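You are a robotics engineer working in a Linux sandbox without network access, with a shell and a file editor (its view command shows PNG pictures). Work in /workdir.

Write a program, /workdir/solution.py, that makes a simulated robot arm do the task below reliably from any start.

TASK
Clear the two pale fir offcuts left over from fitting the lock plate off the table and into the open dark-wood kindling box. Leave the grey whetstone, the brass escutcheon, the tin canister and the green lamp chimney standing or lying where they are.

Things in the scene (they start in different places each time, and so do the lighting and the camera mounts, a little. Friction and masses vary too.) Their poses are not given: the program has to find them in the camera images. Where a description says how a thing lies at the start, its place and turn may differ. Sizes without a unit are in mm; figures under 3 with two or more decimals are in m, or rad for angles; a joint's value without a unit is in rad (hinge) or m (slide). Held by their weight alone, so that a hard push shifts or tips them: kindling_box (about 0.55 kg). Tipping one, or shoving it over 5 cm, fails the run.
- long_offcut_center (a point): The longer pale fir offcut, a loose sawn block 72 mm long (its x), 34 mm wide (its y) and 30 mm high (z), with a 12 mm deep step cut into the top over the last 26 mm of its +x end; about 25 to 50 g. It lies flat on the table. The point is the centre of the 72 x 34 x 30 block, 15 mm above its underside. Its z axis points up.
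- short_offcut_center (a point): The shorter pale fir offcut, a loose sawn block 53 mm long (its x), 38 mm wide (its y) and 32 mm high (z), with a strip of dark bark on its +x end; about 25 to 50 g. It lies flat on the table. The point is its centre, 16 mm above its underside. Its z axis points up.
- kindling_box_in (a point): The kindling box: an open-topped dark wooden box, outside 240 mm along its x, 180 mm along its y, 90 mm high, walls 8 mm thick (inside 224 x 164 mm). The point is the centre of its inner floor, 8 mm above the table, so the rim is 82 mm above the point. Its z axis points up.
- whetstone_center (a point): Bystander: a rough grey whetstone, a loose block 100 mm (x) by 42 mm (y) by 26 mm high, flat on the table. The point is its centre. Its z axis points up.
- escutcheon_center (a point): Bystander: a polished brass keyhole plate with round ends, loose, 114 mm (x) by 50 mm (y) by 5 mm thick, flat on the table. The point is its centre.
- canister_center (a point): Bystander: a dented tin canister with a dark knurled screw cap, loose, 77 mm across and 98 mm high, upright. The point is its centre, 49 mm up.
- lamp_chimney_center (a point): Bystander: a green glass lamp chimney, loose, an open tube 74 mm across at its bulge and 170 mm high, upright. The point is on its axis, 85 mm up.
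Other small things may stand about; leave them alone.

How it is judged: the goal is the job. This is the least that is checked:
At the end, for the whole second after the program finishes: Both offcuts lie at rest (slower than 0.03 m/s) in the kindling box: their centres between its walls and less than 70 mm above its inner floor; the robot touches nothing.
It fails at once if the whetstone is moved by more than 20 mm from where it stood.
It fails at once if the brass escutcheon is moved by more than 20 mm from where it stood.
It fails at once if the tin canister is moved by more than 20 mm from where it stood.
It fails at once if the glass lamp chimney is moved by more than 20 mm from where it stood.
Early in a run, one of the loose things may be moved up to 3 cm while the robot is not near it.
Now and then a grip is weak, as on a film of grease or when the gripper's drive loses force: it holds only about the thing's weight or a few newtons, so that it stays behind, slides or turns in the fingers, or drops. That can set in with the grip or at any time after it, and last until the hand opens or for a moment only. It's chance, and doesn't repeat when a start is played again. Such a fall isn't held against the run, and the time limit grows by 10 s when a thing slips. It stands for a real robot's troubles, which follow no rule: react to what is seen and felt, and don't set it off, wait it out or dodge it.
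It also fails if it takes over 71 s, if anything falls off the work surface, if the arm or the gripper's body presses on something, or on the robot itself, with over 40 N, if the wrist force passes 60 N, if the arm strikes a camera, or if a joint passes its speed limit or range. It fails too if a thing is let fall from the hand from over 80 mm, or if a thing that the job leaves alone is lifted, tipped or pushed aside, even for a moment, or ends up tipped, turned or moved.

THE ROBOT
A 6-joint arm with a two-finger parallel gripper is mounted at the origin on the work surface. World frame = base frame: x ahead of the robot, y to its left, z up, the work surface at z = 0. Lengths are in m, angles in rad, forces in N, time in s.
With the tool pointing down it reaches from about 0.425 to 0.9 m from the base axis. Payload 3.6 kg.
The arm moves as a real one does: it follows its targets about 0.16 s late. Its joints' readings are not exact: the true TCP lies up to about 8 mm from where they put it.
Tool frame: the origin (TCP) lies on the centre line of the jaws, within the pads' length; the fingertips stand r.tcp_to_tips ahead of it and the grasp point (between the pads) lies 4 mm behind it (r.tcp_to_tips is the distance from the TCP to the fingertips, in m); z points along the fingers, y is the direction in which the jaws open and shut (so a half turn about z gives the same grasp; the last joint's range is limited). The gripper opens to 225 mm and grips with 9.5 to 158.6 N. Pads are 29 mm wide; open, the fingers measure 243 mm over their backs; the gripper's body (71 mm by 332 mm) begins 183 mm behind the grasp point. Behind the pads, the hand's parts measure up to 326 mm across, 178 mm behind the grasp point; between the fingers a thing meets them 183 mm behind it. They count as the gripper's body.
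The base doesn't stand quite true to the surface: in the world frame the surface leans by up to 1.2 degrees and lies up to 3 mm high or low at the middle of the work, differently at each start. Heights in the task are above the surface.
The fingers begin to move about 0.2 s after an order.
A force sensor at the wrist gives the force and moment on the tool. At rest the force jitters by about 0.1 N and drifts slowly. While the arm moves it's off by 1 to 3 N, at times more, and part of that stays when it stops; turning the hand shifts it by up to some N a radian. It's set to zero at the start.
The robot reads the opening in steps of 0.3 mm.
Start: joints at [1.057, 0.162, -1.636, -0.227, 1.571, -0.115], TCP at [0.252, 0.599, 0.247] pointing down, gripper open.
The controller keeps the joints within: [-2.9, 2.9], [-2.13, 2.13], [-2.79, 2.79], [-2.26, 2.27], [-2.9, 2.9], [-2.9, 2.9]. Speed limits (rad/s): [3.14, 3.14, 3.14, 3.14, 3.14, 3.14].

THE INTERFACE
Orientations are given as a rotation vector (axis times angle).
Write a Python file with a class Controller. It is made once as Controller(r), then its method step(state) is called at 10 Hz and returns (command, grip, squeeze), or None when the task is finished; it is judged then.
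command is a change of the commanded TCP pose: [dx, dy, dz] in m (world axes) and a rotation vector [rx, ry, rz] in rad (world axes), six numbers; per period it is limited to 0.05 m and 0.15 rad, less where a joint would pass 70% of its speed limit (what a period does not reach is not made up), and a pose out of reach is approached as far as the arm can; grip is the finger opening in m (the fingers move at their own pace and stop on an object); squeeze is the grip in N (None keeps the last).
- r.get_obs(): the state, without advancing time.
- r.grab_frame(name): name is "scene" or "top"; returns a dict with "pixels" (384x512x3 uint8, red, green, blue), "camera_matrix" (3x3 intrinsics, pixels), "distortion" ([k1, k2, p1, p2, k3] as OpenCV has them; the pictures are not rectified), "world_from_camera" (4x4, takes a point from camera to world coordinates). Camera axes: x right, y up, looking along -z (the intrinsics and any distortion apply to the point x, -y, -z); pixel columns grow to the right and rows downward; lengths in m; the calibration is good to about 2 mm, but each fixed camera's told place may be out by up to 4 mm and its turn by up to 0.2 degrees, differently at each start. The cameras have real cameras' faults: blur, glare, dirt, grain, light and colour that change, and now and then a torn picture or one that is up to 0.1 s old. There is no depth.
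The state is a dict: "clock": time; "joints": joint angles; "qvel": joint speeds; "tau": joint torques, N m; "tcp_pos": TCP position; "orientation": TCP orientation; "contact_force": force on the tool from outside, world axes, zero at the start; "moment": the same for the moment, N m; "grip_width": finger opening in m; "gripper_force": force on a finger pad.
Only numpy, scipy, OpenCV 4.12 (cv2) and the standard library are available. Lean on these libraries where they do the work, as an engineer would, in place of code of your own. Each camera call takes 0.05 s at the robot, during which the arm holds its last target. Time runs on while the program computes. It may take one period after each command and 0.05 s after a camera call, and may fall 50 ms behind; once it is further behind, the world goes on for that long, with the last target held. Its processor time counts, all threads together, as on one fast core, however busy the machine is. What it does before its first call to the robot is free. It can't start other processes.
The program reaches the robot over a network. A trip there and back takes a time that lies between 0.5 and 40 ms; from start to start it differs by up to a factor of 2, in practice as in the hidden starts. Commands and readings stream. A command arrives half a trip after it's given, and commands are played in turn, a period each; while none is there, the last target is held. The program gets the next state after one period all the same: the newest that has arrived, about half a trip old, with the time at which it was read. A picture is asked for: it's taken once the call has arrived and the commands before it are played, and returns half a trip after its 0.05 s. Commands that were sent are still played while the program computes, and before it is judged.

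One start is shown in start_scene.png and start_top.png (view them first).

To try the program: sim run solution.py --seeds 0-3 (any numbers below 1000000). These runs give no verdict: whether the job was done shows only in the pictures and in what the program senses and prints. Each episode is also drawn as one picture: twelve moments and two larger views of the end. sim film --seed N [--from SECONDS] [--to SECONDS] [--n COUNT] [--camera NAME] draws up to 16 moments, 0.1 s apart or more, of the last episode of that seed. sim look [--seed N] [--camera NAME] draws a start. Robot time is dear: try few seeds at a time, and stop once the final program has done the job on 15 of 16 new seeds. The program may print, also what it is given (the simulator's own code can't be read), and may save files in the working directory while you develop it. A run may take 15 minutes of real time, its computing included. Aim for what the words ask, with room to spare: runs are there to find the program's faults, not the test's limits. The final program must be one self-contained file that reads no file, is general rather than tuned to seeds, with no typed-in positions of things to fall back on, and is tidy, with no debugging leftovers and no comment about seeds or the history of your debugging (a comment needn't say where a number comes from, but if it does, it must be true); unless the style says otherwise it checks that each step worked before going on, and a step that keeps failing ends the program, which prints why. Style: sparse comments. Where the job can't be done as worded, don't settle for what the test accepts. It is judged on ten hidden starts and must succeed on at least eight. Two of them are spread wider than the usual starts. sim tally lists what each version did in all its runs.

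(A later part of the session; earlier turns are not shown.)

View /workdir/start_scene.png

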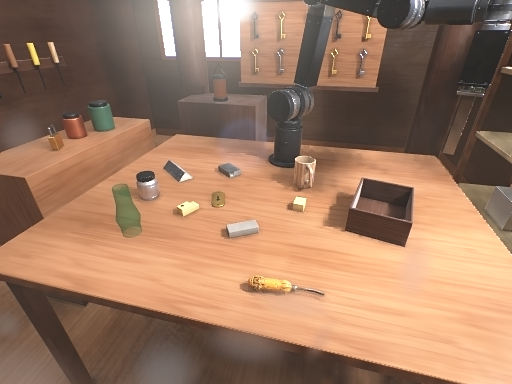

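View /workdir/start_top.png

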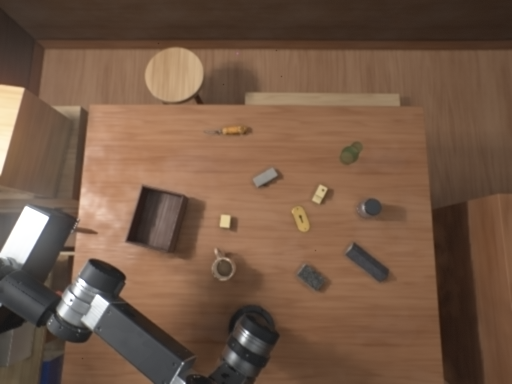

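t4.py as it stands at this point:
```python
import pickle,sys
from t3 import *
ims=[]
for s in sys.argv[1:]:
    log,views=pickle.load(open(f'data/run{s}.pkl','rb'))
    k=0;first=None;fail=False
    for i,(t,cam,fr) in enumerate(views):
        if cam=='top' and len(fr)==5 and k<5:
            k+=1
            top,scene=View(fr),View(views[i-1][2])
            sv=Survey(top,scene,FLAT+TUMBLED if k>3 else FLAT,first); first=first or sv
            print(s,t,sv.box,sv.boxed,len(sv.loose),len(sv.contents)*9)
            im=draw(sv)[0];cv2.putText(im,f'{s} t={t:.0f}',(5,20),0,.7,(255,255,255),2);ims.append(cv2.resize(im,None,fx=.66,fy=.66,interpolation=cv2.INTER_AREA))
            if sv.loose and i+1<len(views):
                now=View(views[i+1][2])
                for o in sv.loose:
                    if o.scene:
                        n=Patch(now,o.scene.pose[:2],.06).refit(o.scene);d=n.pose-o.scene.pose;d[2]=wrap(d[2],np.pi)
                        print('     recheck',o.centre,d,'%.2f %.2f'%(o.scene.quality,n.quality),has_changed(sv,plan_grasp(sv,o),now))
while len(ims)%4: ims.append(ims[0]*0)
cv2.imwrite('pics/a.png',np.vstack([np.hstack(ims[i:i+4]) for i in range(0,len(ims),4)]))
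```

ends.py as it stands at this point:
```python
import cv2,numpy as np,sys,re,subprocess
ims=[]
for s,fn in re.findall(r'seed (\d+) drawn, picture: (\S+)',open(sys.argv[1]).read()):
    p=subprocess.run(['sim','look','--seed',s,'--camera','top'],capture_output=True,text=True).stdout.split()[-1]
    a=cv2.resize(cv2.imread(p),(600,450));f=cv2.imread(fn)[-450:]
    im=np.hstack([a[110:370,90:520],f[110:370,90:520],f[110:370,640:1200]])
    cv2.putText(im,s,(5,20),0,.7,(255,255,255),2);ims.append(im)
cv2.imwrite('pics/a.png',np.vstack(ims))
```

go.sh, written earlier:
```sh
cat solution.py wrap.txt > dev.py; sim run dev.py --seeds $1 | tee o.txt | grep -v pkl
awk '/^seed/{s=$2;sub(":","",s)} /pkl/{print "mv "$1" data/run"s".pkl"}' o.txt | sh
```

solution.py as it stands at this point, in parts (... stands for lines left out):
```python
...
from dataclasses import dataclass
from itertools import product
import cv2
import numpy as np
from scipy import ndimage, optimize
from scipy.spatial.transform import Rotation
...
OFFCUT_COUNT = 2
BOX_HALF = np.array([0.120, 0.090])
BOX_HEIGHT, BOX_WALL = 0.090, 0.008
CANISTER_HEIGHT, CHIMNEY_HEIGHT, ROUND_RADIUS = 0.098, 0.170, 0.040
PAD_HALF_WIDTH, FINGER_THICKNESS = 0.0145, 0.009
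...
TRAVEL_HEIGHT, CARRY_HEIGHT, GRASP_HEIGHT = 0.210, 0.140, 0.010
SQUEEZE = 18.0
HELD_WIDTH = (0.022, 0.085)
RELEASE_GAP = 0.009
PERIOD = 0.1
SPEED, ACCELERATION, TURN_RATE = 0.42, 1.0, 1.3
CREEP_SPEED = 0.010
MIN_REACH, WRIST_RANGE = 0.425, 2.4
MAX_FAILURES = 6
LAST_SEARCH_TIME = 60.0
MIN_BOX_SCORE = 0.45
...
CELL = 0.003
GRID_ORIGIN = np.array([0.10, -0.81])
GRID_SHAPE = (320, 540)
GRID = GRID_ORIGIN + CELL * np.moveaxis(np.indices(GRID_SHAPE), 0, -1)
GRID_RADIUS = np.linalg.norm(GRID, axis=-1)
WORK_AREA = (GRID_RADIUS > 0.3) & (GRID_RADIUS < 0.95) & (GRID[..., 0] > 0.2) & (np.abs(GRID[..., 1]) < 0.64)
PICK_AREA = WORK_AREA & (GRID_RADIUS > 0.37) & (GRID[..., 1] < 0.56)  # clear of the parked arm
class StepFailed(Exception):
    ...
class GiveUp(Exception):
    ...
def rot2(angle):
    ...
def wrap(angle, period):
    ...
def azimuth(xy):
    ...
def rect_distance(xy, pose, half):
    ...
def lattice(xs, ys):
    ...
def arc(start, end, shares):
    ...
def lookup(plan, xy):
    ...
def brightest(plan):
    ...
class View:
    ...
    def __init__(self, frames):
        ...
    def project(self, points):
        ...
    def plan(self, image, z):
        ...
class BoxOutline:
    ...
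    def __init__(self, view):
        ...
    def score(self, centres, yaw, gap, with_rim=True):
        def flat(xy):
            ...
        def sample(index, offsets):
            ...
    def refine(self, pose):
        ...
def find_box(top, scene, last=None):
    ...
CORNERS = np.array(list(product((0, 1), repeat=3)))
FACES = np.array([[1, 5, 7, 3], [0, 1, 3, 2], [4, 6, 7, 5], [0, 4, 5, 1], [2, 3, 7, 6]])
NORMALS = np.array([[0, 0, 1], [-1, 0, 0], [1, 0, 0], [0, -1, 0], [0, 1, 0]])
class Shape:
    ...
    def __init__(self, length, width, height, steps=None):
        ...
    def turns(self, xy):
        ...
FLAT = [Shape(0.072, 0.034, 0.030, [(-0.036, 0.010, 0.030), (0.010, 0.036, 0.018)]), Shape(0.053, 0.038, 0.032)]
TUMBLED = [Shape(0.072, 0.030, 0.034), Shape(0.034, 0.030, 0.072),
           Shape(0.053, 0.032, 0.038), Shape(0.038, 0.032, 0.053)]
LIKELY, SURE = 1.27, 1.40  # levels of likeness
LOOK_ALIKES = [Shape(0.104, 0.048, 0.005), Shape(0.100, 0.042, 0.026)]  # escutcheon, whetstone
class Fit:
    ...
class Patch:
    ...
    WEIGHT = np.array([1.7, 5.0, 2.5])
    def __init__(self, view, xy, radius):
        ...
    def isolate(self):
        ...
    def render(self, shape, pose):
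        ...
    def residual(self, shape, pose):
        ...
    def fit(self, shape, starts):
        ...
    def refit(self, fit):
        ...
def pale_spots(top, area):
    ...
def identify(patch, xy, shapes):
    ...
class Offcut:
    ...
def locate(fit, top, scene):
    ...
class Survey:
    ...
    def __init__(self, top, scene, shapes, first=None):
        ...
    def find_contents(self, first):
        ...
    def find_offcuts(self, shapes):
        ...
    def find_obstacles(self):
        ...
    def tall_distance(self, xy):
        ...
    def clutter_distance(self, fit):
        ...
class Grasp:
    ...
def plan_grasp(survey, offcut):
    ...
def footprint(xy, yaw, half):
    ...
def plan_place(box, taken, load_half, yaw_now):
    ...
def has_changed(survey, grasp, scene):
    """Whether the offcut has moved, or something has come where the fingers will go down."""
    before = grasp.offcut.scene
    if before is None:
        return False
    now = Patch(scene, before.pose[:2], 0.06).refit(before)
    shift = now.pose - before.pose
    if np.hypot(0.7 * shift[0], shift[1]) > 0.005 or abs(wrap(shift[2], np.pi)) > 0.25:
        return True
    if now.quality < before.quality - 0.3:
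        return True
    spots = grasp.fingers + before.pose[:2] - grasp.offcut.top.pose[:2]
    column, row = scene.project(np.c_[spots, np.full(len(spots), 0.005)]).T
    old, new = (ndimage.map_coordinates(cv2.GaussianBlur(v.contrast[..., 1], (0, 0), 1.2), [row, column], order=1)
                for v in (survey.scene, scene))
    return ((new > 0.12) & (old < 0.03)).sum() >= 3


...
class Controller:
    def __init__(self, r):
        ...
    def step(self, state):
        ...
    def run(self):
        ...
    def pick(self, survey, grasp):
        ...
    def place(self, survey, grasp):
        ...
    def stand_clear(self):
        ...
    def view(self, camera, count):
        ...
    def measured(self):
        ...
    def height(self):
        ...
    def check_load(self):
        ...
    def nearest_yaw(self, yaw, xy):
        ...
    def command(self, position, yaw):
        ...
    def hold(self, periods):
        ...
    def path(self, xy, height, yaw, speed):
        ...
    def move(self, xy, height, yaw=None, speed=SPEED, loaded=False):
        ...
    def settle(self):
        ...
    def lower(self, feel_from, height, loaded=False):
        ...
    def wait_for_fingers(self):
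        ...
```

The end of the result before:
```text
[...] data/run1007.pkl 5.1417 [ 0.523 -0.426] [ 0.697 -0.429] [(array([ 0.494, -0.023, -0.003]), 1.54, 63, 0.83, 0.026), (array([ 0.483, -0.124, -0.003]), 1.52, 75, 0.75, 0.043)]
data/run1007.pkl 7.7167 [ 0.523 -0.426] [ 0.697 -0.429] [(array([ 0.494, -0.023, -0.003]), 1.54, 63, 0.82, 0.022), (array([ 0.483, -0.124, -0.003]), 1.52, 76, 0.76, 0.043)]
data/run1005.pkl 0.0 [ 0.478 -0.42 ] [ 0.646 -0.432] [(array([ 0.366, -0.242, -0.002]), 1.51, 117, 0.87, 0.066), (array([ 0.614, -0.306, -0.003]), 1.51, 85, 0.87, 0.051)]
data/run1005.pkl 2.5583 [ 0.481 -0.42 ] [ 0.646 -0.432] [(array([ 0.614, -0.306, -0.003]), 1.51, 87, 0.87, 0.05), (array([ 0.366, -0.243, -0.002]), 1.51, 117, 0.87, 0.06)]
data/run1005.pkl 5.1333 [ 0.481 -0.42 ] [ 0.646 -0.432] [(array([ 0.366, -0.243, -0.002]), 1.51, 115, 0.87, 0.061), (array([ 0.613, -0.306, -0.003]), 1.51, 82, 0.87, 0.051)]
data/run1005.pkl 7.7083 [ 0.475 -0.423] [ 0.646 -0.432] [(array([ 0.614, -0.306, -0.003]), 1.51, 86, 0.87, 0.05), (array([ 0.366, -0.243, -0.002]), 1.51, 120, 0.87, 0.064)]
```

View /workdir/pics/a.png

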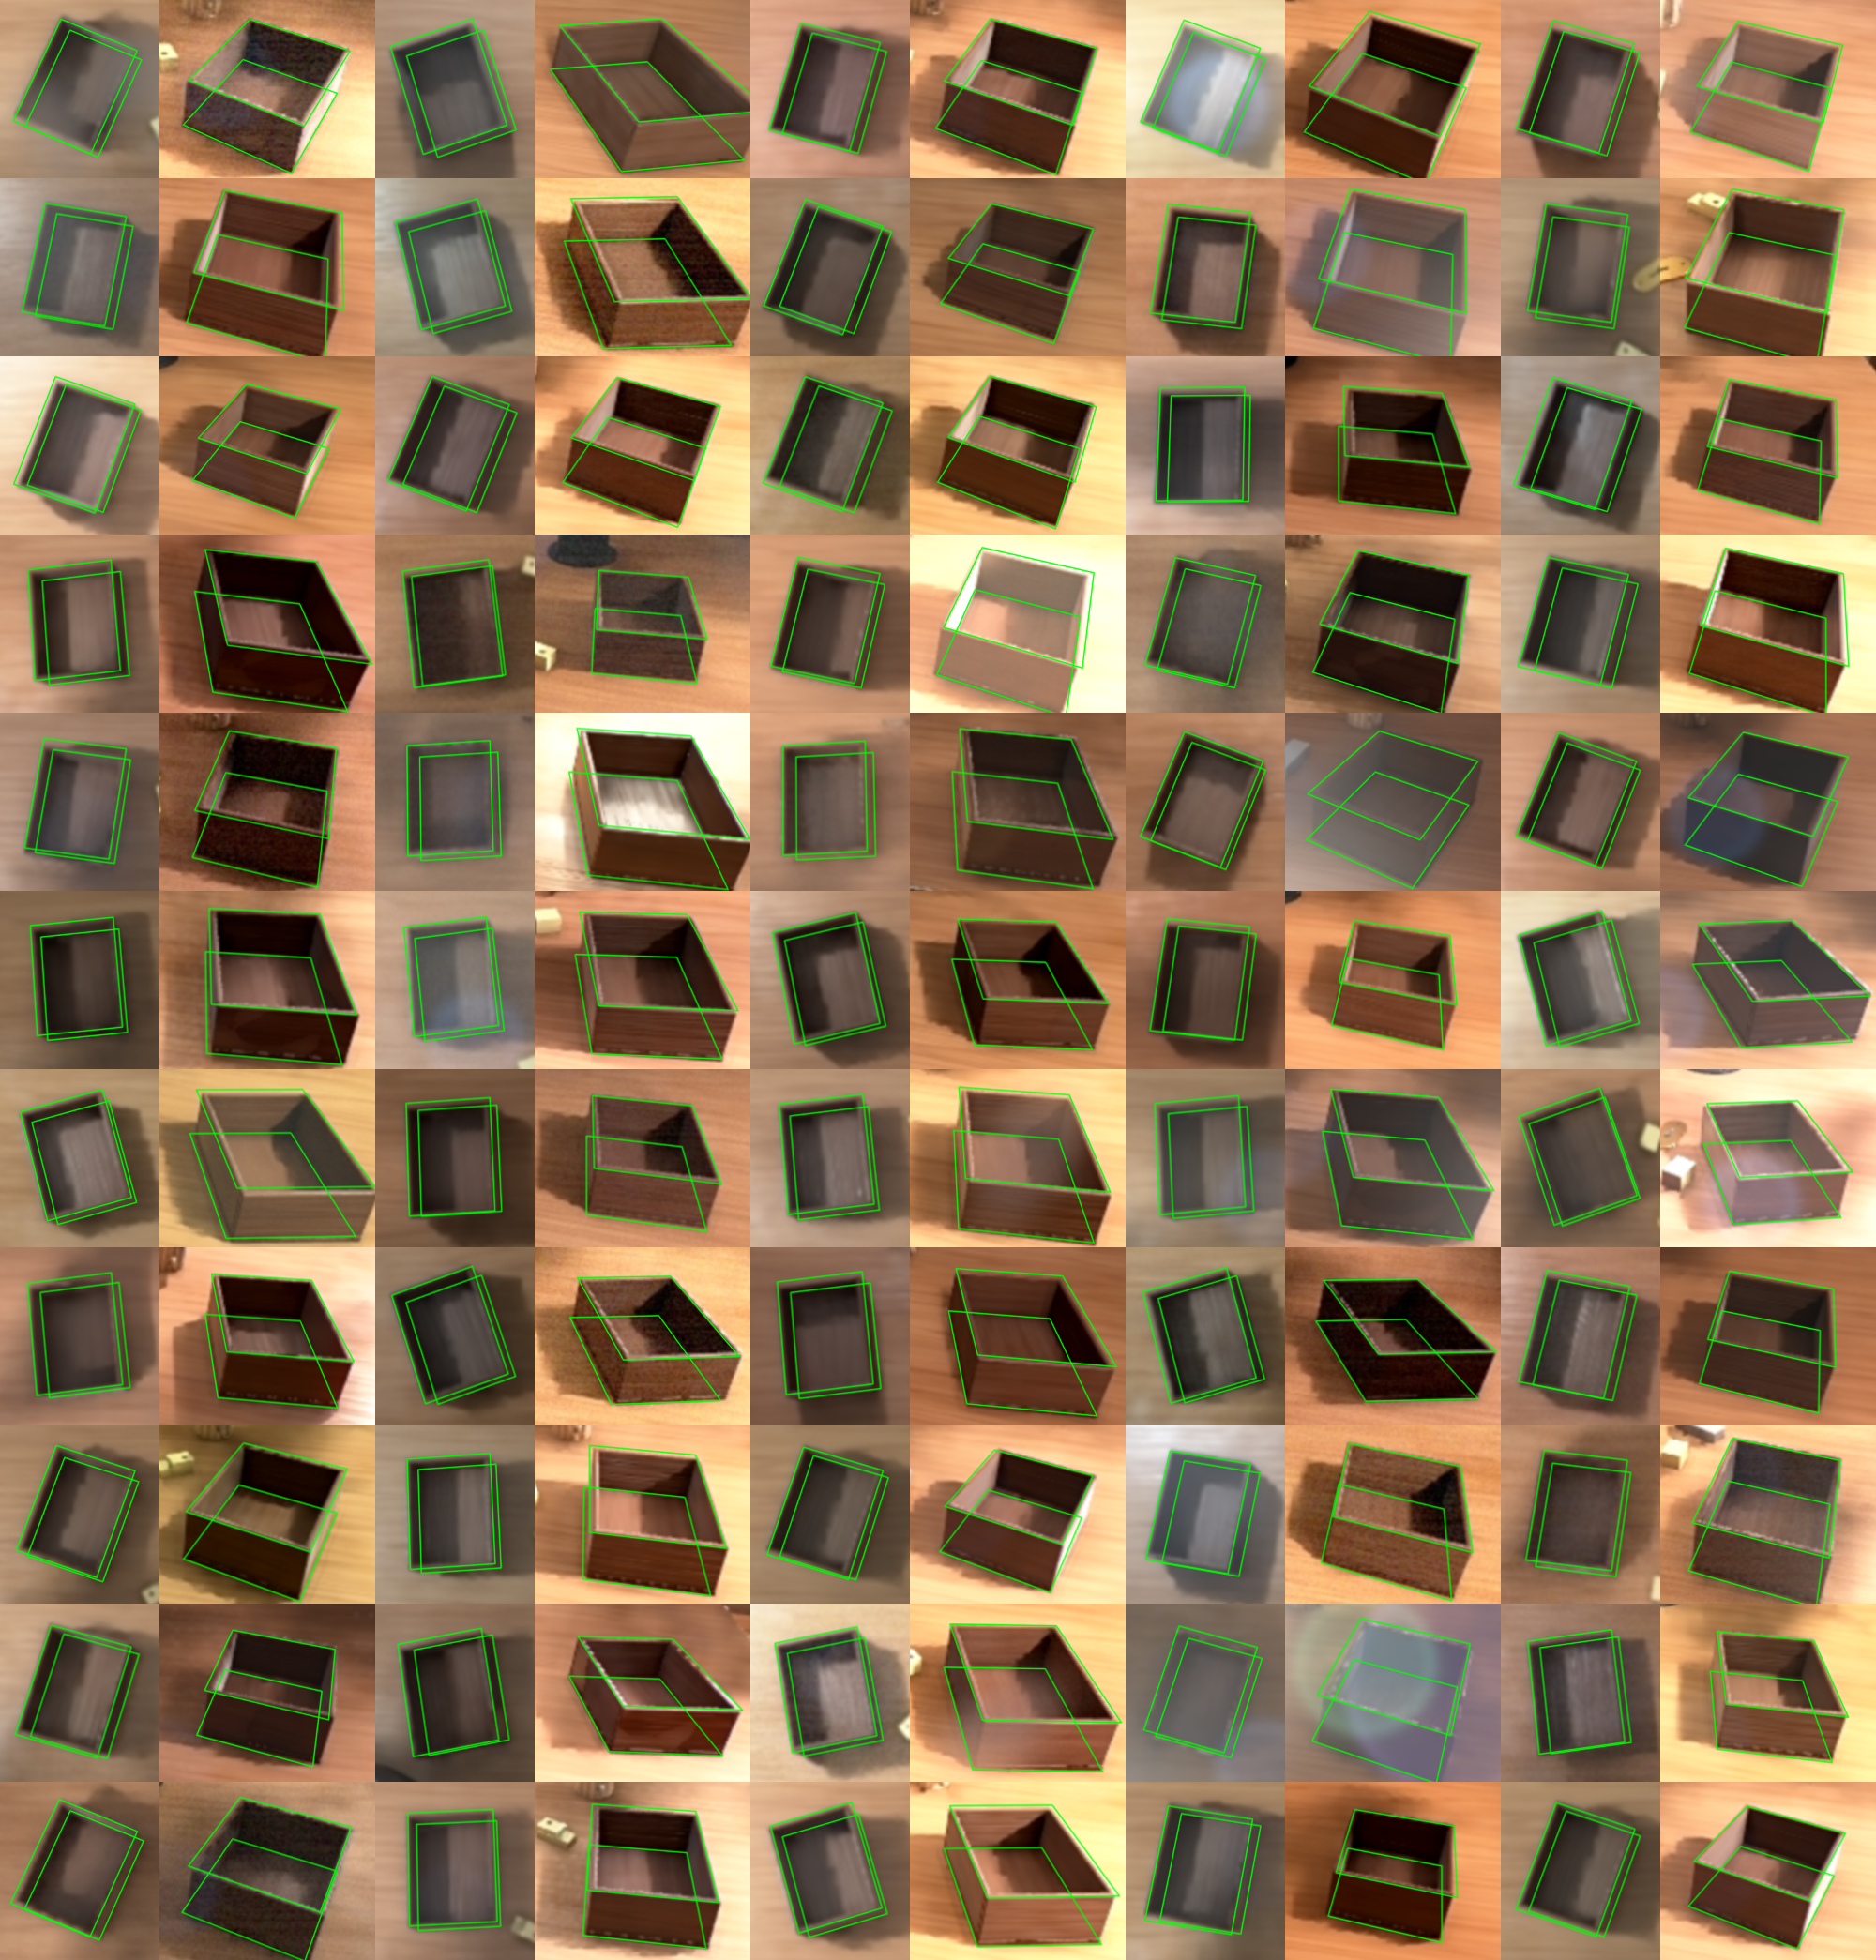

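```bash
cd /workdir; sh go.sh 1005,1007; python3 t4.py 1005 1007
```

View /workdir/pics/a.png

```text
seed 1005: ran (67.0 s, 1.55 s of it while the program computed)
  peaks (forces smoothed over 0.04 s; joint_speed as a share of its limit): {'wrist_N': 11.14, 'joint_speed': 0.41}
  printed:
    0.1 pick [ 0.613 -0.306 -0.003] half [0.0265 0.019 ] open 0.080 clr 0.050 boxed 0 loose 2 scene True
    5.1 s: something has moved since the last look
    9.2 pick [ 0.601 -0.294 -0.003] half [0.0265 0.019 ] open 0.080 clr 0.064 boxed 0 loose 2 scene True
    18.3 lowered touch False h 0.0075 w 0.0801 f 0.0
    19.5 s: the offcut slipped from the fingers
    23.4 pick [ 0.601 -0.293 -0.003] half [0.0265 0.019 ] open 0.080 clr 0.062 boxed 0 loose 2 scene True
    32.7 lowered touch False h 0.0075 w 0.0801 f 0.0
    34.3 lifted w 0.0380 f 18.0
    41.4 lowered touch True h 0.0260 w 0.0380 f 18.0
    44.5 pick [ 0.366 -0.243 -0.002] half [0.036 0.017] open 0.076 clr 0.060 boxed 1 loose 1 scene True
    53.2 lowered touch False h 0.0084 w 0.0761 f 0.0
    54.8 lifted w 0.0340 f 18.0
    61.4 lowered touch True h 0.0236 w 0.0340 f 18.0
    Done: both offcuts are seen in the box.
seed 1007: ran (55.43 s, 1.26 s of it while the program computed)
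  peaks (forces smoothed over 0.04 s; joint_speed as a share of its limit): {'wrist_N': 4.35, 'joint_speed': 0.26}
  printed:
    0.1 pick [ 0.483 -0.124 -0.003] half [0.036 0.017] open 0.076 clr 0.043 boxed 0 loose 2 scene True
    4.4 s: something has moved since the last look
    7.7 pick [ 0.483 -0.123 -0.003] half [0.036 0.017] open 0.076 clr 0.063 boxed 0 loose 2 scene True
    11.9 s: something has moved since the last look
    15.3 pick [ 0.483 -0.123 -0.002] half [0.036 0.017] open 0.076 clr 0.064 boxed 0 loose 2 scene True
    23.5 lowered touch False h 0.0082 w 0.0761 f 0.0
    25.1 lifted w 0.0340 f 18.0
    31.4 lowered touch False h 0.0206 w 0.0340 f 18.0
    34.6 pick [ 0.5   -0.007 -0.002] half [0.0265 0.019 ] open 0.095 clr 0.046 boxed 1 loose 1 scene True
    42.6 lowered touch False h 0.0082 w 0.0950 f 0.0
    44.2 lifted w 0.0541 f 18.0
    49.7 lowered touch False h 0.0206 w 0.0541 f 18.0
    Done: both offcuts are seen in the box.
seed 1005 drawn, picture: /workdir/pics/film_78_1005.png
seed 1007 drawn, picture: /workdir/pics/film_78_1007.png
2 run
1005 0.0917 [0.463 0.279 0.127] 0 2 0
     recheck [ 0.613 -0.306 -0.003] [-0.013  0.012 -0.024] 0.87 0.87 True
     recheck [ 0.366 -0.243 -0.002] [ 0.     0.    -0.004] 0.87 0.89 False
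1005 9.1583 [0.461 0.278 0.127] 0 2 0
     recheck [ 0.601 -0.294 -0.003] [-0.001 -0.    -0.008] 0.85 0.86 False
     recheck [ 0.366 -0.243 -0.002] [ 0.     0.    -0.006] 0.87 0.88 False
1005 23.3917 [0.461 0.278 0.127] 0 2 0
     recheck [ 0.601 -0.293 -0.003] [-0.    -0.    -0.009] 0.85 0.86 False
     recheck [ 0.365 -0.243 -0.002] [ 0.     0.    -0.004] 0.87 0.88 False
1005 44.45 [0.461 0.278 0.127] 1 1 2142
     recheck [ 0.366 -0.243 -0.002] [-0.     0.    -0.005] 0.87 0.87 False
1005 64.625 [0.46  0.278 0.127] 2 0 4662
1007 0.0917 [0.591 0.281 2.895] 0 2 0
     recheck [ 0.494 -0.023 -0.003] [ 0.004  0.014 -0.008] 0.82 0.92 True
     recheck [ 0.483 -0.124 -0.003] [-0.004 -0.     0.071] 0.74 0.93 True
1007 7.7333 [0.591 0.278 2.88 ] 0 2 0
     recheck [ 0.501 -0.007 -0.002] [-0.001 -0.001  0.061] 0.81 0.92 False
     recheck [ 0.483 -0.123 -0.003] [-0.003 -0.002  0.102] 0.70 0.93 True
1007 15.2917 [0.591 0.278 2.88 ] 0 2 0
     recheck [ 0.501 -0.007 -0.002] [-0.009 -0.004  0.055] 0.82 0.93 True
     recheck [ 0.483 -0.123 -0.002] [ 0.024  0.024 -0.196] 0.63 0.39 True
1007 34.6 [0.588 0.279 2.895] 1 1 2529
     recheck [ 0.5   -0.007 -0.002] [-0.031  0.015 -0.11 ] 0.87 0.58 True
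1007 53.1417 [0.588 0.279 2.895] 2 0 4302
```

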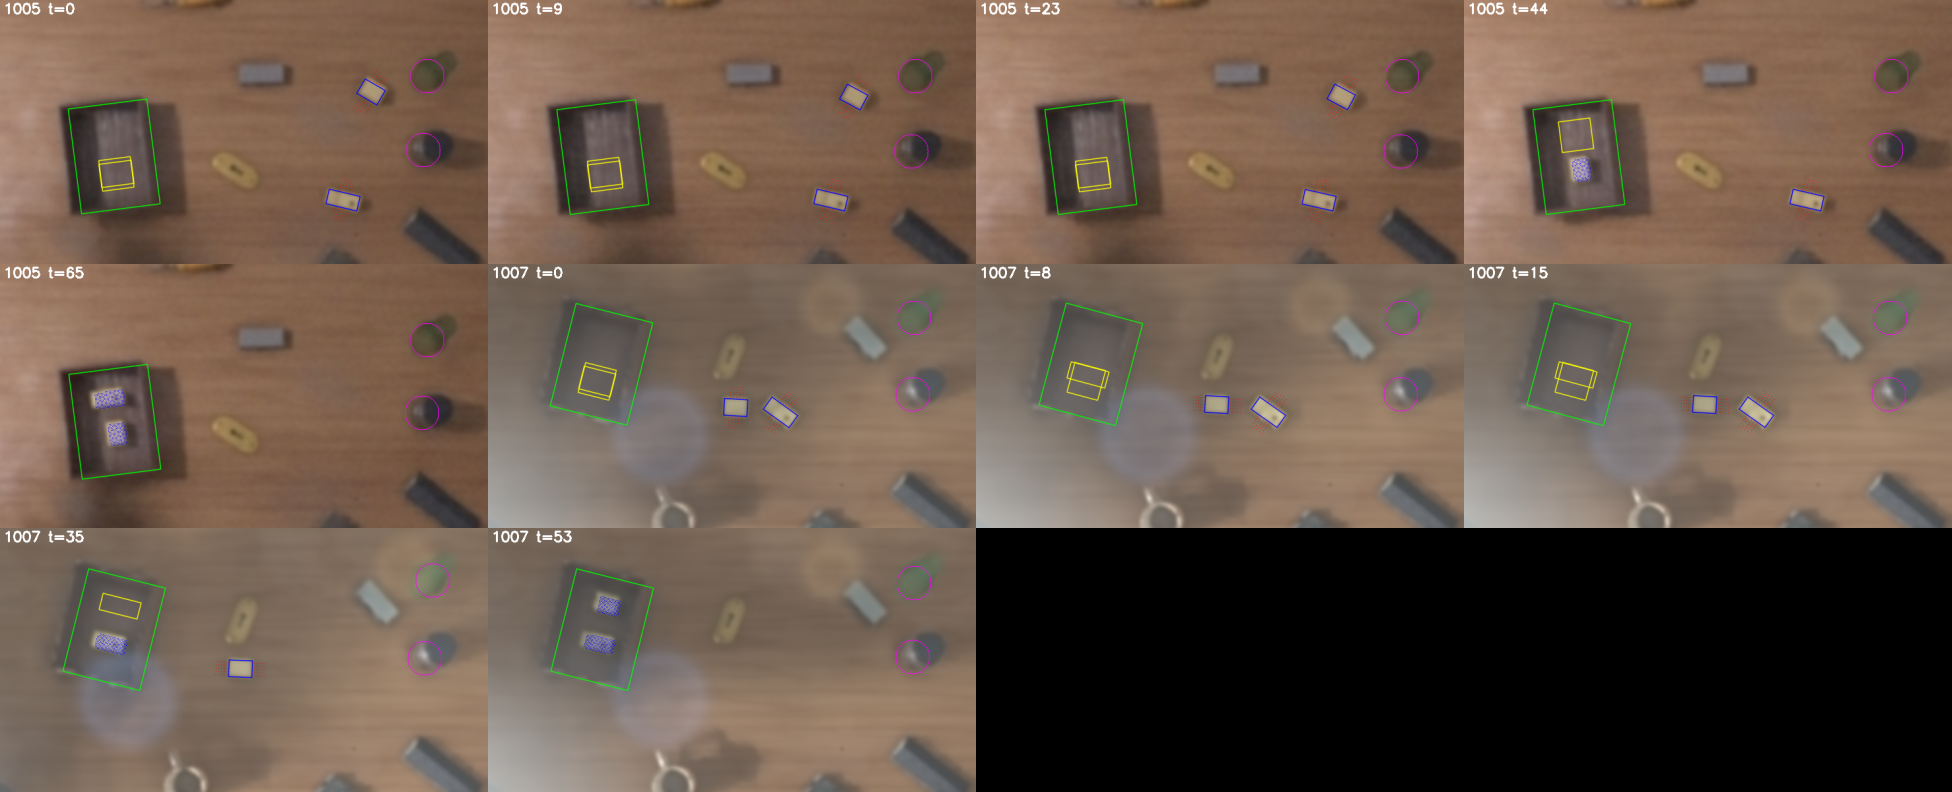

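```bash
cd /workdir; python3 - <<'E'
s=open('solution.py').read()
def rep(a,b):
    global s
    assert s.count(a)==1,a
    s=s.replace(a,b)
rep('''    now = Patch(scene, before.pose[:2], 0.06).refit(before)
''','''    patch = Patch(scene, before.pose[:2], 0.06)
    now = patch.refit(before)
''')
rep('''    column, row = scene.project(np.c_[spots, np.full(len(spots), 0.005)]).T
''','''    pixels = scene.project(np.c_[spots, np.full(len(spots), 0.005)])
    own = patch.pixels[patch.render(now.shape, now.pose).sum(0) > 0.5]
    column, row = pixels[np.linalg.norm(pixels[:, None] - own, axis=-1).min(1, initial=np.inf) > 3].T
''')
open('solution.py','w').write(s)
E
python3 t4.py 1007 1005 9 10 11 17 100 101 102 103 202 204 7 16| grep recheck | cut -c13- | sort -k1.70 | awk '{print}' | grep True; python3 t4.py 1007 | head -7; python3 -c "
import ast;ast.parse(open('/workdir/solution.py').read())"; awk 'length>120' solution.py
```

```text
 [ 0.454  0.057 -0.002] [-0.019 -0.015 -0.021] 0.85 0.75 True
 [ 0.483 -0.123 -0.002] [ 0.024  0.024 -0.196] 0.63 0.39 True
 [ 0.494 -0.023 -0.003] [ 0.004  0.014 -0.008] 0.82 0.92 True
 [ 0.5   -0.007 -0.002] [-0.031  0.015 -0.11 ] 0.87 0.58 True
 [ 0.501 -0.007 -0.002] [-0.009 -0.004  0.055] 0.82 0.93 True
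 [ 0.523 -0.047  0.   ] [ 0.023  0.008 -0.008] 0.90 0.89 True
 [ 0.552 -0.096 -0.001] [-0.025  0.012 -0.131] 0.87 0.86 True
 [ 0.57  -0.34  -0.001] [-0.016  0.011 -0.22 ] 0.82 0.65 True
 [ 0.606 -0.137 -0.001] [ 0.001  0.03  -0.109] 0.95 0.86 True
 [ 0.613 -0.306 -0.003] [-0.013  0.012 -0.024] 0.87 0.87 True
 [ 0.627 -0.11  -0.001] [-0.02   0.008  0.023] 0.90 0.89 True
 [0.453 0.074 0.001] [ 0.003 -0.02  -0.013] 0.86 0.87 True
 [0.53  0.129 0.006] [ 0.008 -0.016 -0.012] 0.57 0.81 True
 [0.682 0.017 0.002] [-0.02  -0.005  0.019] 0.83 0.79 True
1007 0.0917 [0.591 0.281 2.895] 0 2 0
     recheck [ 0.494 -0.023 -0.003] [ 0.004  0.014 -0.008] 0.82 0.92 True
     recheck [ 0.483 -0.124 -0.003] [-0.004 -0.     0.071] 0.74 0.93 False
1007 7.7333 [0.591 0.278 2.88 ] 0 2 0
     recheck [ 0.501 -0.007 -0.002] [-0.001 -0.001  0.061] 0.81 0.92 False
     recheck [ 0.483 -0.123 -0.003] [-0.003 -0.002  0.102] 0.70 0.93 False
1007 15.2917 [0.591 0.278 2.88 ] 0 2 0
```

```bash
cd /workdir; md5sum solution.py; sim run solution.py --seeds 2000-2005 | tee f3.txt | grep -v drawn; python3 ends.py f3.txt
```

View /workdir/pics/a.png

```text
a63566784f51cc061195ccc5d450547b  solution.py
seed 2000: ran (41.79 s, 0.68 s of it while the program computed)
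  peaks (forces smoothed over 0.04 s; joint_speed as a share of its limit): {'wrist_N': 4.31, 'joint_speed': 0.41}
  printed:
    Done: both offcuts are seen in the box.
seed 2001: ran (40.98 s, 0.64 s of it while the program computed)
  peaks (forces smoothed over 0.04 s; joint_speed as a share of its limit): {'wrist_N': 4.39, 'joint_speed': 0.38}
  printed:
    Done: both offcuts are seen in the box.
seed 2002: ran (42.33 s, 0.81 s of it while the program computed)
  peaks (forces smoothed over 0.04 s; joint_speed as a share of its limit): {'wrist_N': 4.44, 'joint_speed': 0.26}
  printed:
    Done: both offcuts are seen in the box.
seed 2003: ran (56.07 s, 0.97 s of it while the program computed)
  peaks (forces smoothed over 0.04 s; joint_speed as a share of its limit): {'wrist_N': 4.19, 'joint_speed': 0.32}
  printed:
    10.5 s: the offcut slipped from the fingers
    Done: both offcuts are seen in the box.
seed 2004: ran (41.62 s, 0.47 s of it while the program computed)
  peaks (forces smoothed over 0.04 s; joint_speed as a share of its limit): {'wrist_N': 4.41, 'joint_speed': 0.28}
  printed:
    Done: both offcuts are seen in the box.
seed 2005: ran (51.48 s, 0.8 s of it while the program computed)
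  peaks (forces smoothed over 0.04 s; joint_speed as a share of its limit): {'wrist_N': 14.33, 'joint_speed': 0.36}
  printed:
    4.7 s: something has moved since the last look
    Done: both offcuts are seen in the box.
6 run
```

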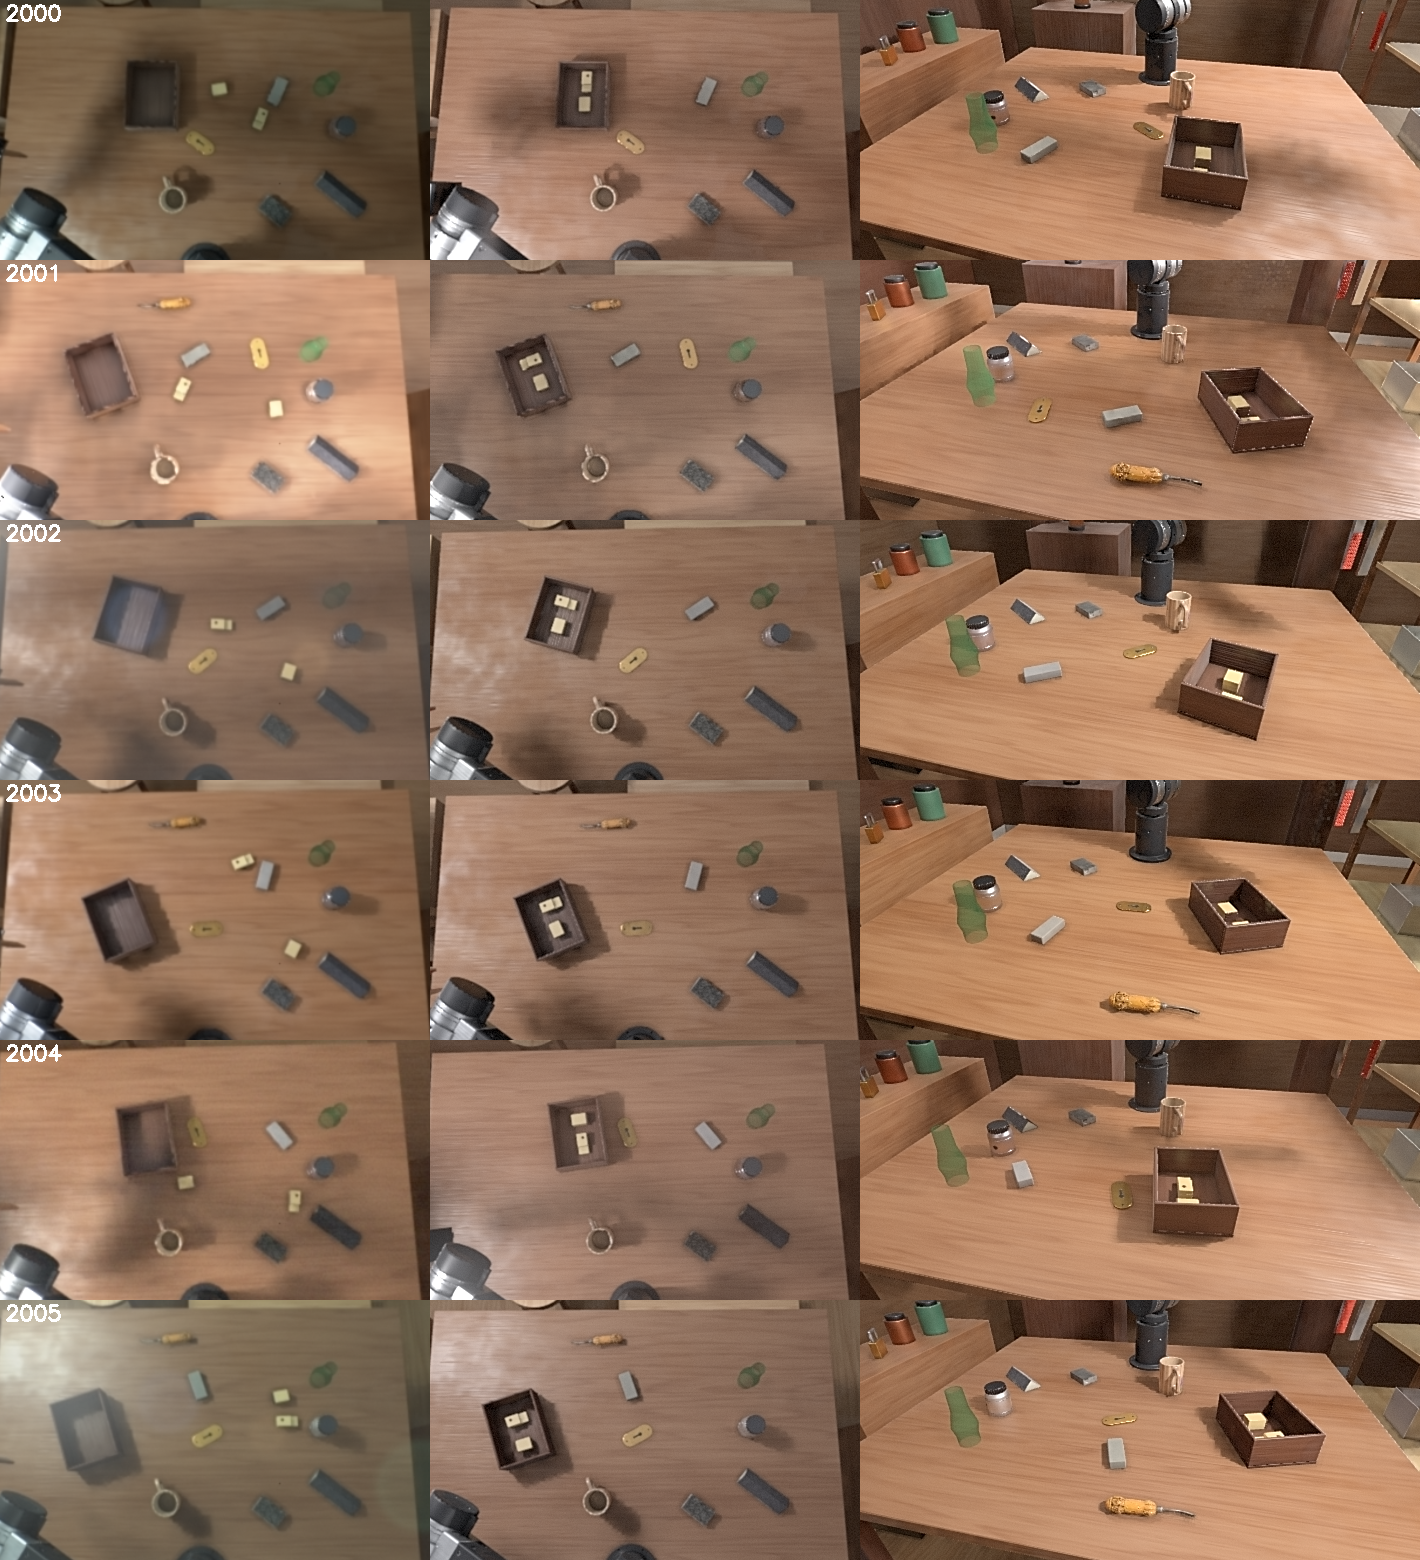

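```bash
cd /workdir; sim run solution.py --seeds 2006-2010 | tee f4.txt | grep -v drawn; python3 ends.py f4.txt
```

View /workdir/pics/a.png

```text
seed 2006: ran (42.29 s, 0.62 s of it while the program computed)
  peaks (forces smoothed over 0.04 s; joint_speed as a share of its limit): {'wrist_N': 4.35, 'joint_speed': 0.3}
  printed:
    Done: both offcuts are seen in the box.
seed 2007: ran (43.52 s, 0.72 s of it while the program computed)
  peaks (forces smoothed over 0.04 s; joint_speed as a share of its limit): {'wrist_N': 8.84, 'joint_speed': 0.4}
  printed:
    Done: both offcuts are seen in the box.
seed 2008: ran (49.39 s, 0.81 s of it while the program computed)
  peaks (forces smoothed over 0.04 s; joint_speed as a share of its limit): {'wrist_N': 7.85, 'joint_speed': 0.3}
  printed:
    4.3 s: something has moved since the last look
    Done: both offcuts are seen in the box.
seed 2009: ran (42.93 s, 0.92 s of it while the program computed)
  peaks (forces smoothed over 0.04 s; joint_speed as a share of its limit): {'wrist_N': 11.98, 'joint_speed': 0.41}
  printed:
    Done: both offcuts are seen in the box.
seed 2010: ran (49.01 s, 0.81 s of it while the program computed)
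  peaks (forces smoothed over 0.04 s; joint_speed as a share of its limit): {'wrist_N': 4.31, 'joint_speed': 0.35}
  printed:
    4.3 s: something has moved since the last look
    Done: both offcuts are seen in the box.
5 run
```

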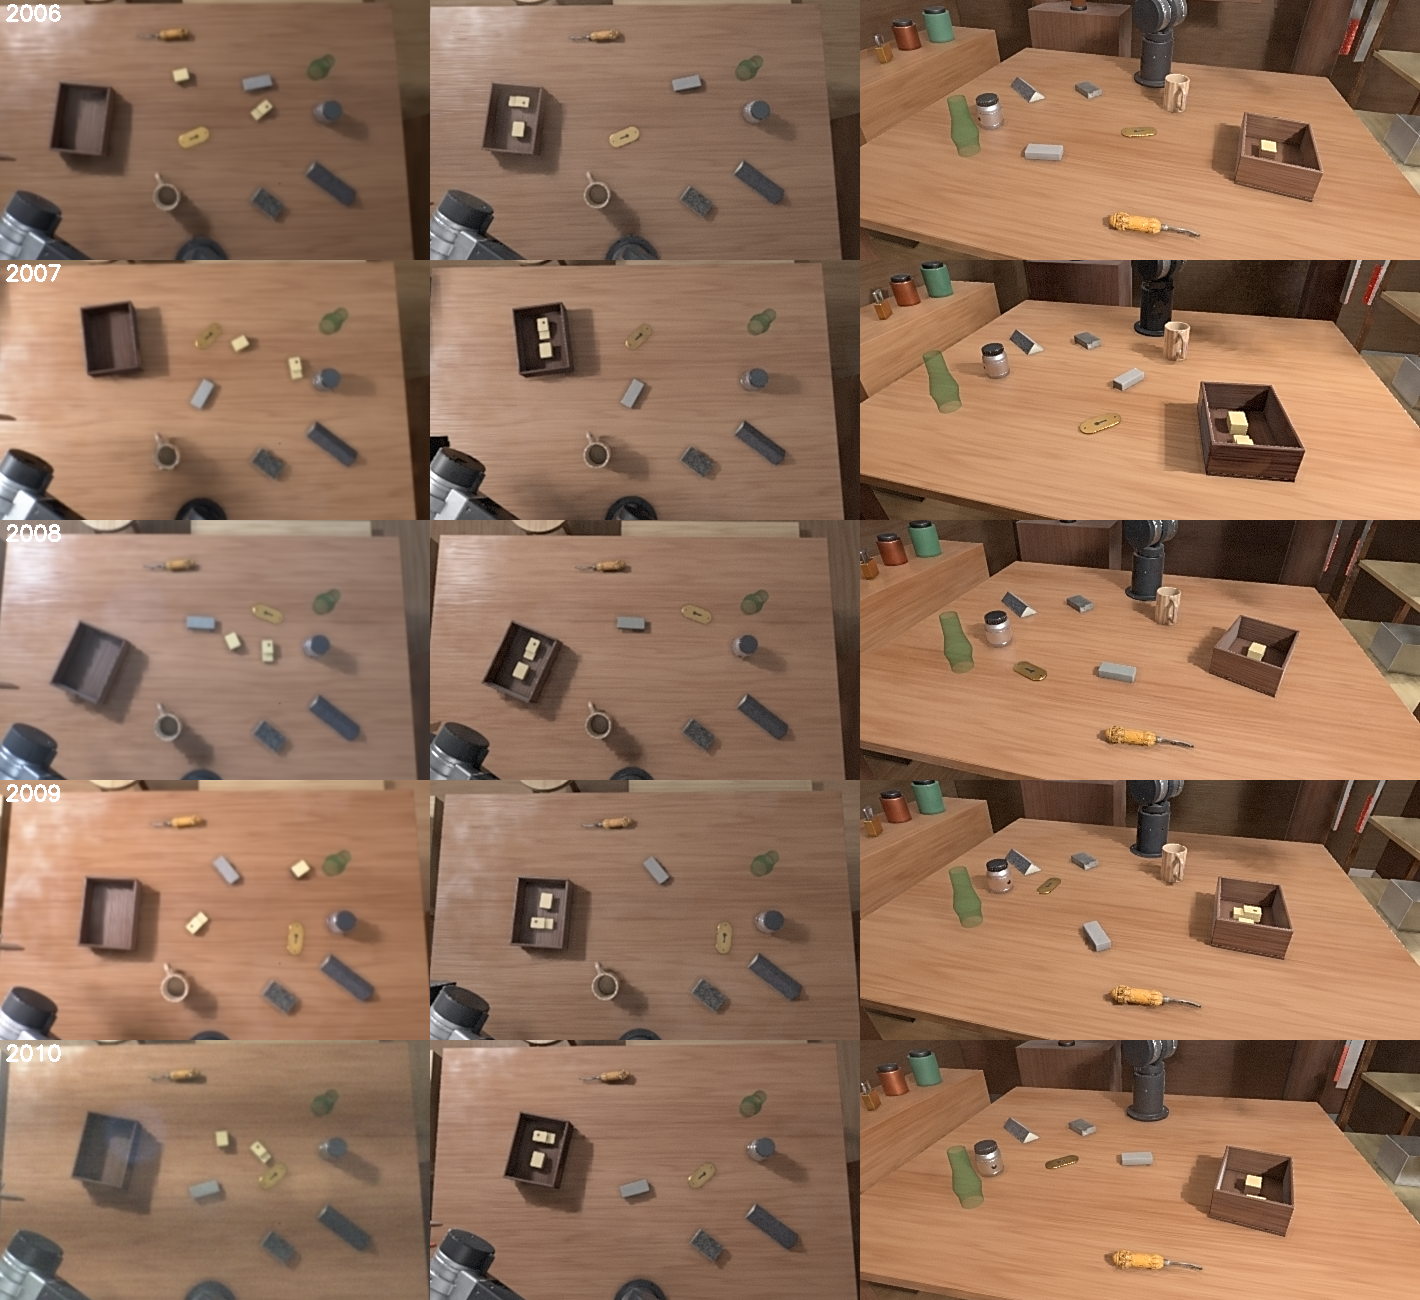

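```bash
cd /workdir; sim run solution.py --seeds 2011-2015 | tee f5.txt | grep -v drawn; python3 ends.py f5.txt; md5sum solution.py; sim tally | tail -30; grep -n '#\|open(\|pickle\|seed' solution.py
```

View /workdir/pics/a.png

```text
seed 2011: ran (40.33 s, 0.6 s of it while the program computed)
  peaks (forces smoothed over 0.04 s; joint_speed as a share of its limit): {'wrist_N': 3.94, 'joint_speed': 0.38}
  printed:
    Done: both offcuts are seen in the box.
seed 2012: ran (42.82 s, 0.65 s of it while the program computed)
  peaks (forces smoothed over 0.04 s; joint_speed as a share of its limit): {'wrist_N': 3.87, 'joint_speed': 0.38}
  printed:
    Done: both offcuts are seen in the box.
seed 2013: ran (50.28 s, 0.87 s of it while the program computed)
  peaks (forces smoothed over 0.04 s; joint_speed as a share of its limit): {'wrist_N': 4.97, 'joint_speed': 0.39}
  printed:
    4.8 s: something has moved since the last look
    Done: both offcuts are seen in the box.
seed 2014: ran (72.11 s, 1.37 s of it while the program computed)
  peaks (forces smoothed over 0.04 s; joint_speed as a share of its limit): {'wrist_N': 9.19, 'joint_speed': 0.28}
  printed:
    3.9 s: something has moved since the last look
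    16.2 s: the offcut slipped from the fingers
    28.6 s: the offcut slipped from the fingers
    Done: both offcuts are seen in the box.
seed 2015: ran (39.88 s, 0.7 s of it while the program computed)
  peaks (forces smoothed over 0.04 s; joint_speed as a share of its limit): {'wrist_N': 4.27, 'joint_speed': 0.41}
  printed:
    Done: both offcuts are seen in the box.
5 run
a63566784f51cc061195ccc5d450547b  solution.py
version 1, cap.py: 2 runs, on seeds 0-1; peak wrist force 0 N, highest fall 0 mm, largest shift of a thing to be left alone 0 mm
version 2, cap.py: 46 runs, on seeds 2-23,200-223; peak wrist force 0 N, highest fall 0 mm, largest shift of a thing to be left alone 0 mm
version 3, ex.py: 1 runs, on seeds 1; peak wrist force 39 N, highest fall 0 mm, largest shift of a thing to be left alone 0 mm
version 4, dev.py: 3 runs, on seeds 9-11; peak wrist force 18 N, highest fall 1 mm, largest shift of a thing to be left alone 0 mm
version 5, dev.py: 4 runs, on seeds 4,15,17,21; peak wrist force 16 N, highest fall 2 mm, largest shift of a thing to be left alone 0 mm
version 6, dev.py: 4 runs, on seeds 100-103; peak wrist force 18 N, highest fall 1 mm, largest shift of a thing to be left alone 0 mm
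version 7, droptest.py: 2 runs, on seeds 7,16; peak wrist force 12 N, highest fall 103 mm, largest shift of a thing to be left alone 2 mm
version 8, dev.py: 2 runs, on seeds 202,204; peak wrist force 8 N, highest fall 0 mm, largest shift of a thing to be left alone 0 mm
version 9, solution.py: 10 runs, on seeds 1000-1009; peak wrist force 64 N, highest fall 65 mm, largest shift of a thing to be left alone 0 mm
version 10, cap2.py: 2 runs, on seeds 1005,1007; peak wrist force 0 N, highest fall 0 mm, largest shift of a thing to be left alone 0 mm
version 11, dev.py: 2 runs, on seeds 1005,1007; peak wrist force 11 N, highest fall 1 mm, largest shift of a thing to be left alone 0 mm
version 12, solution.py as it stands: 16 runs, on seeds 2000-2015; peak wrist force 14 N, highest fall 7 mm, largest shift of a thing to be left alone 0 mm
18:# Heights of the fingertips above the table.
32:# Plan-view grid: rows run along x, columns along y.
39:PICK_AREA = WORK_AREA & (GRID_RADIUS > 0.37) & (GRID[..., 1] < 0.56)  # clear of the parked arm
50:# ---------------------------------------------------------------- geometry
91:# ---------------------------------------------------------------- vision
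98:        # Leaving out each pixel's extremes rejects a torn frame.
108:        # Against the surroundings: how much lighter, how much less red, how much more blue.
202:LIKELY, SURE = 1.27, 1.40  # levels of likeness
203:LOOK_ALIKES = [Shape(0.104, 0.048, 0.005), Shape(0.100, 0.042, 0.026)]  # escutcheon, whetstone
210:    gain: float  # contrast that the shape explains
211:    quality: float  # the same, as a share of the contrast on and around it
231:        self.data[:, 0] = np.maximum(self.data[:, 0], -0.15)  # shadows count for little
309:    centre: np.ndarray  # of its underside
384:        # The canister's cap is a dark disc that both cameras see at the same raised place.
403:        # Slivers right beside the offcut are its own blurred edge and shadow.
408:# ---------------------------------------------------------------- planning
416:    load_half: np.ndarray  # of offcut and releasing fingers: along the pads, along the jaws
417:    fingers: np.ndarray  # points of the table that the fingers pass over
488:# ---------------------------------------------------------------- motion
515:                # The scene view comes first: any later move then shows in has_changed.
```

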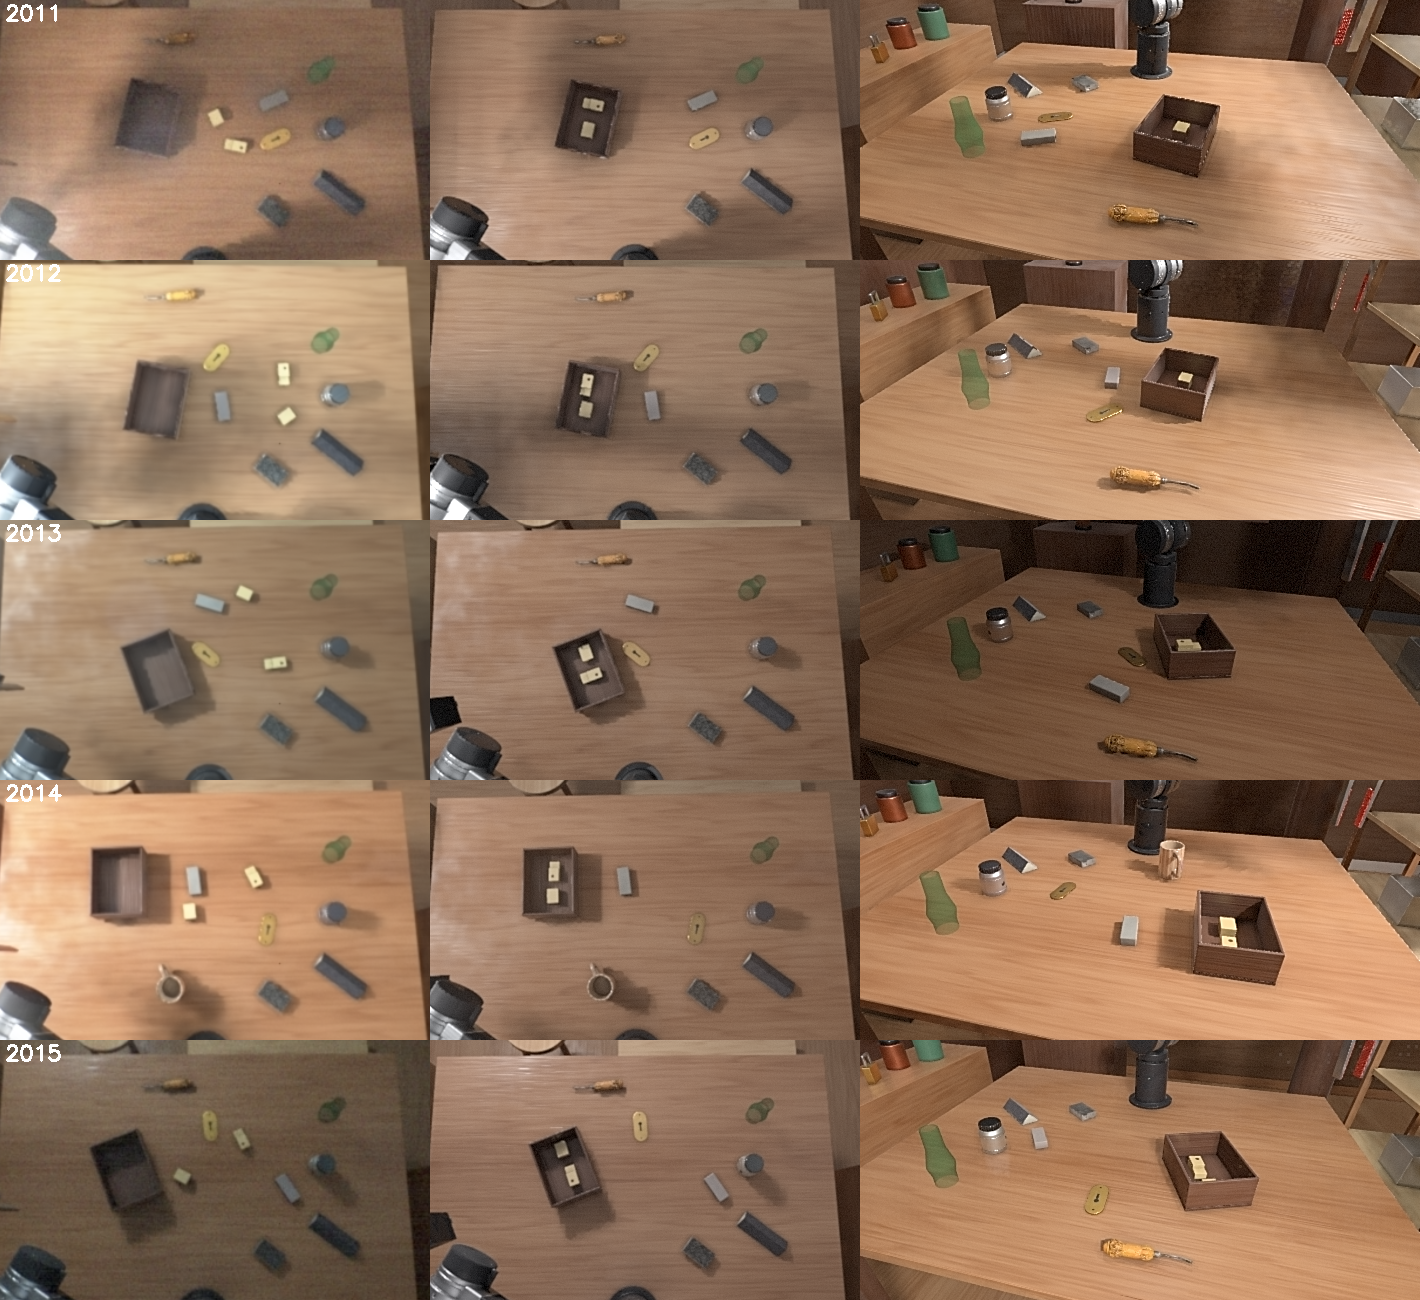

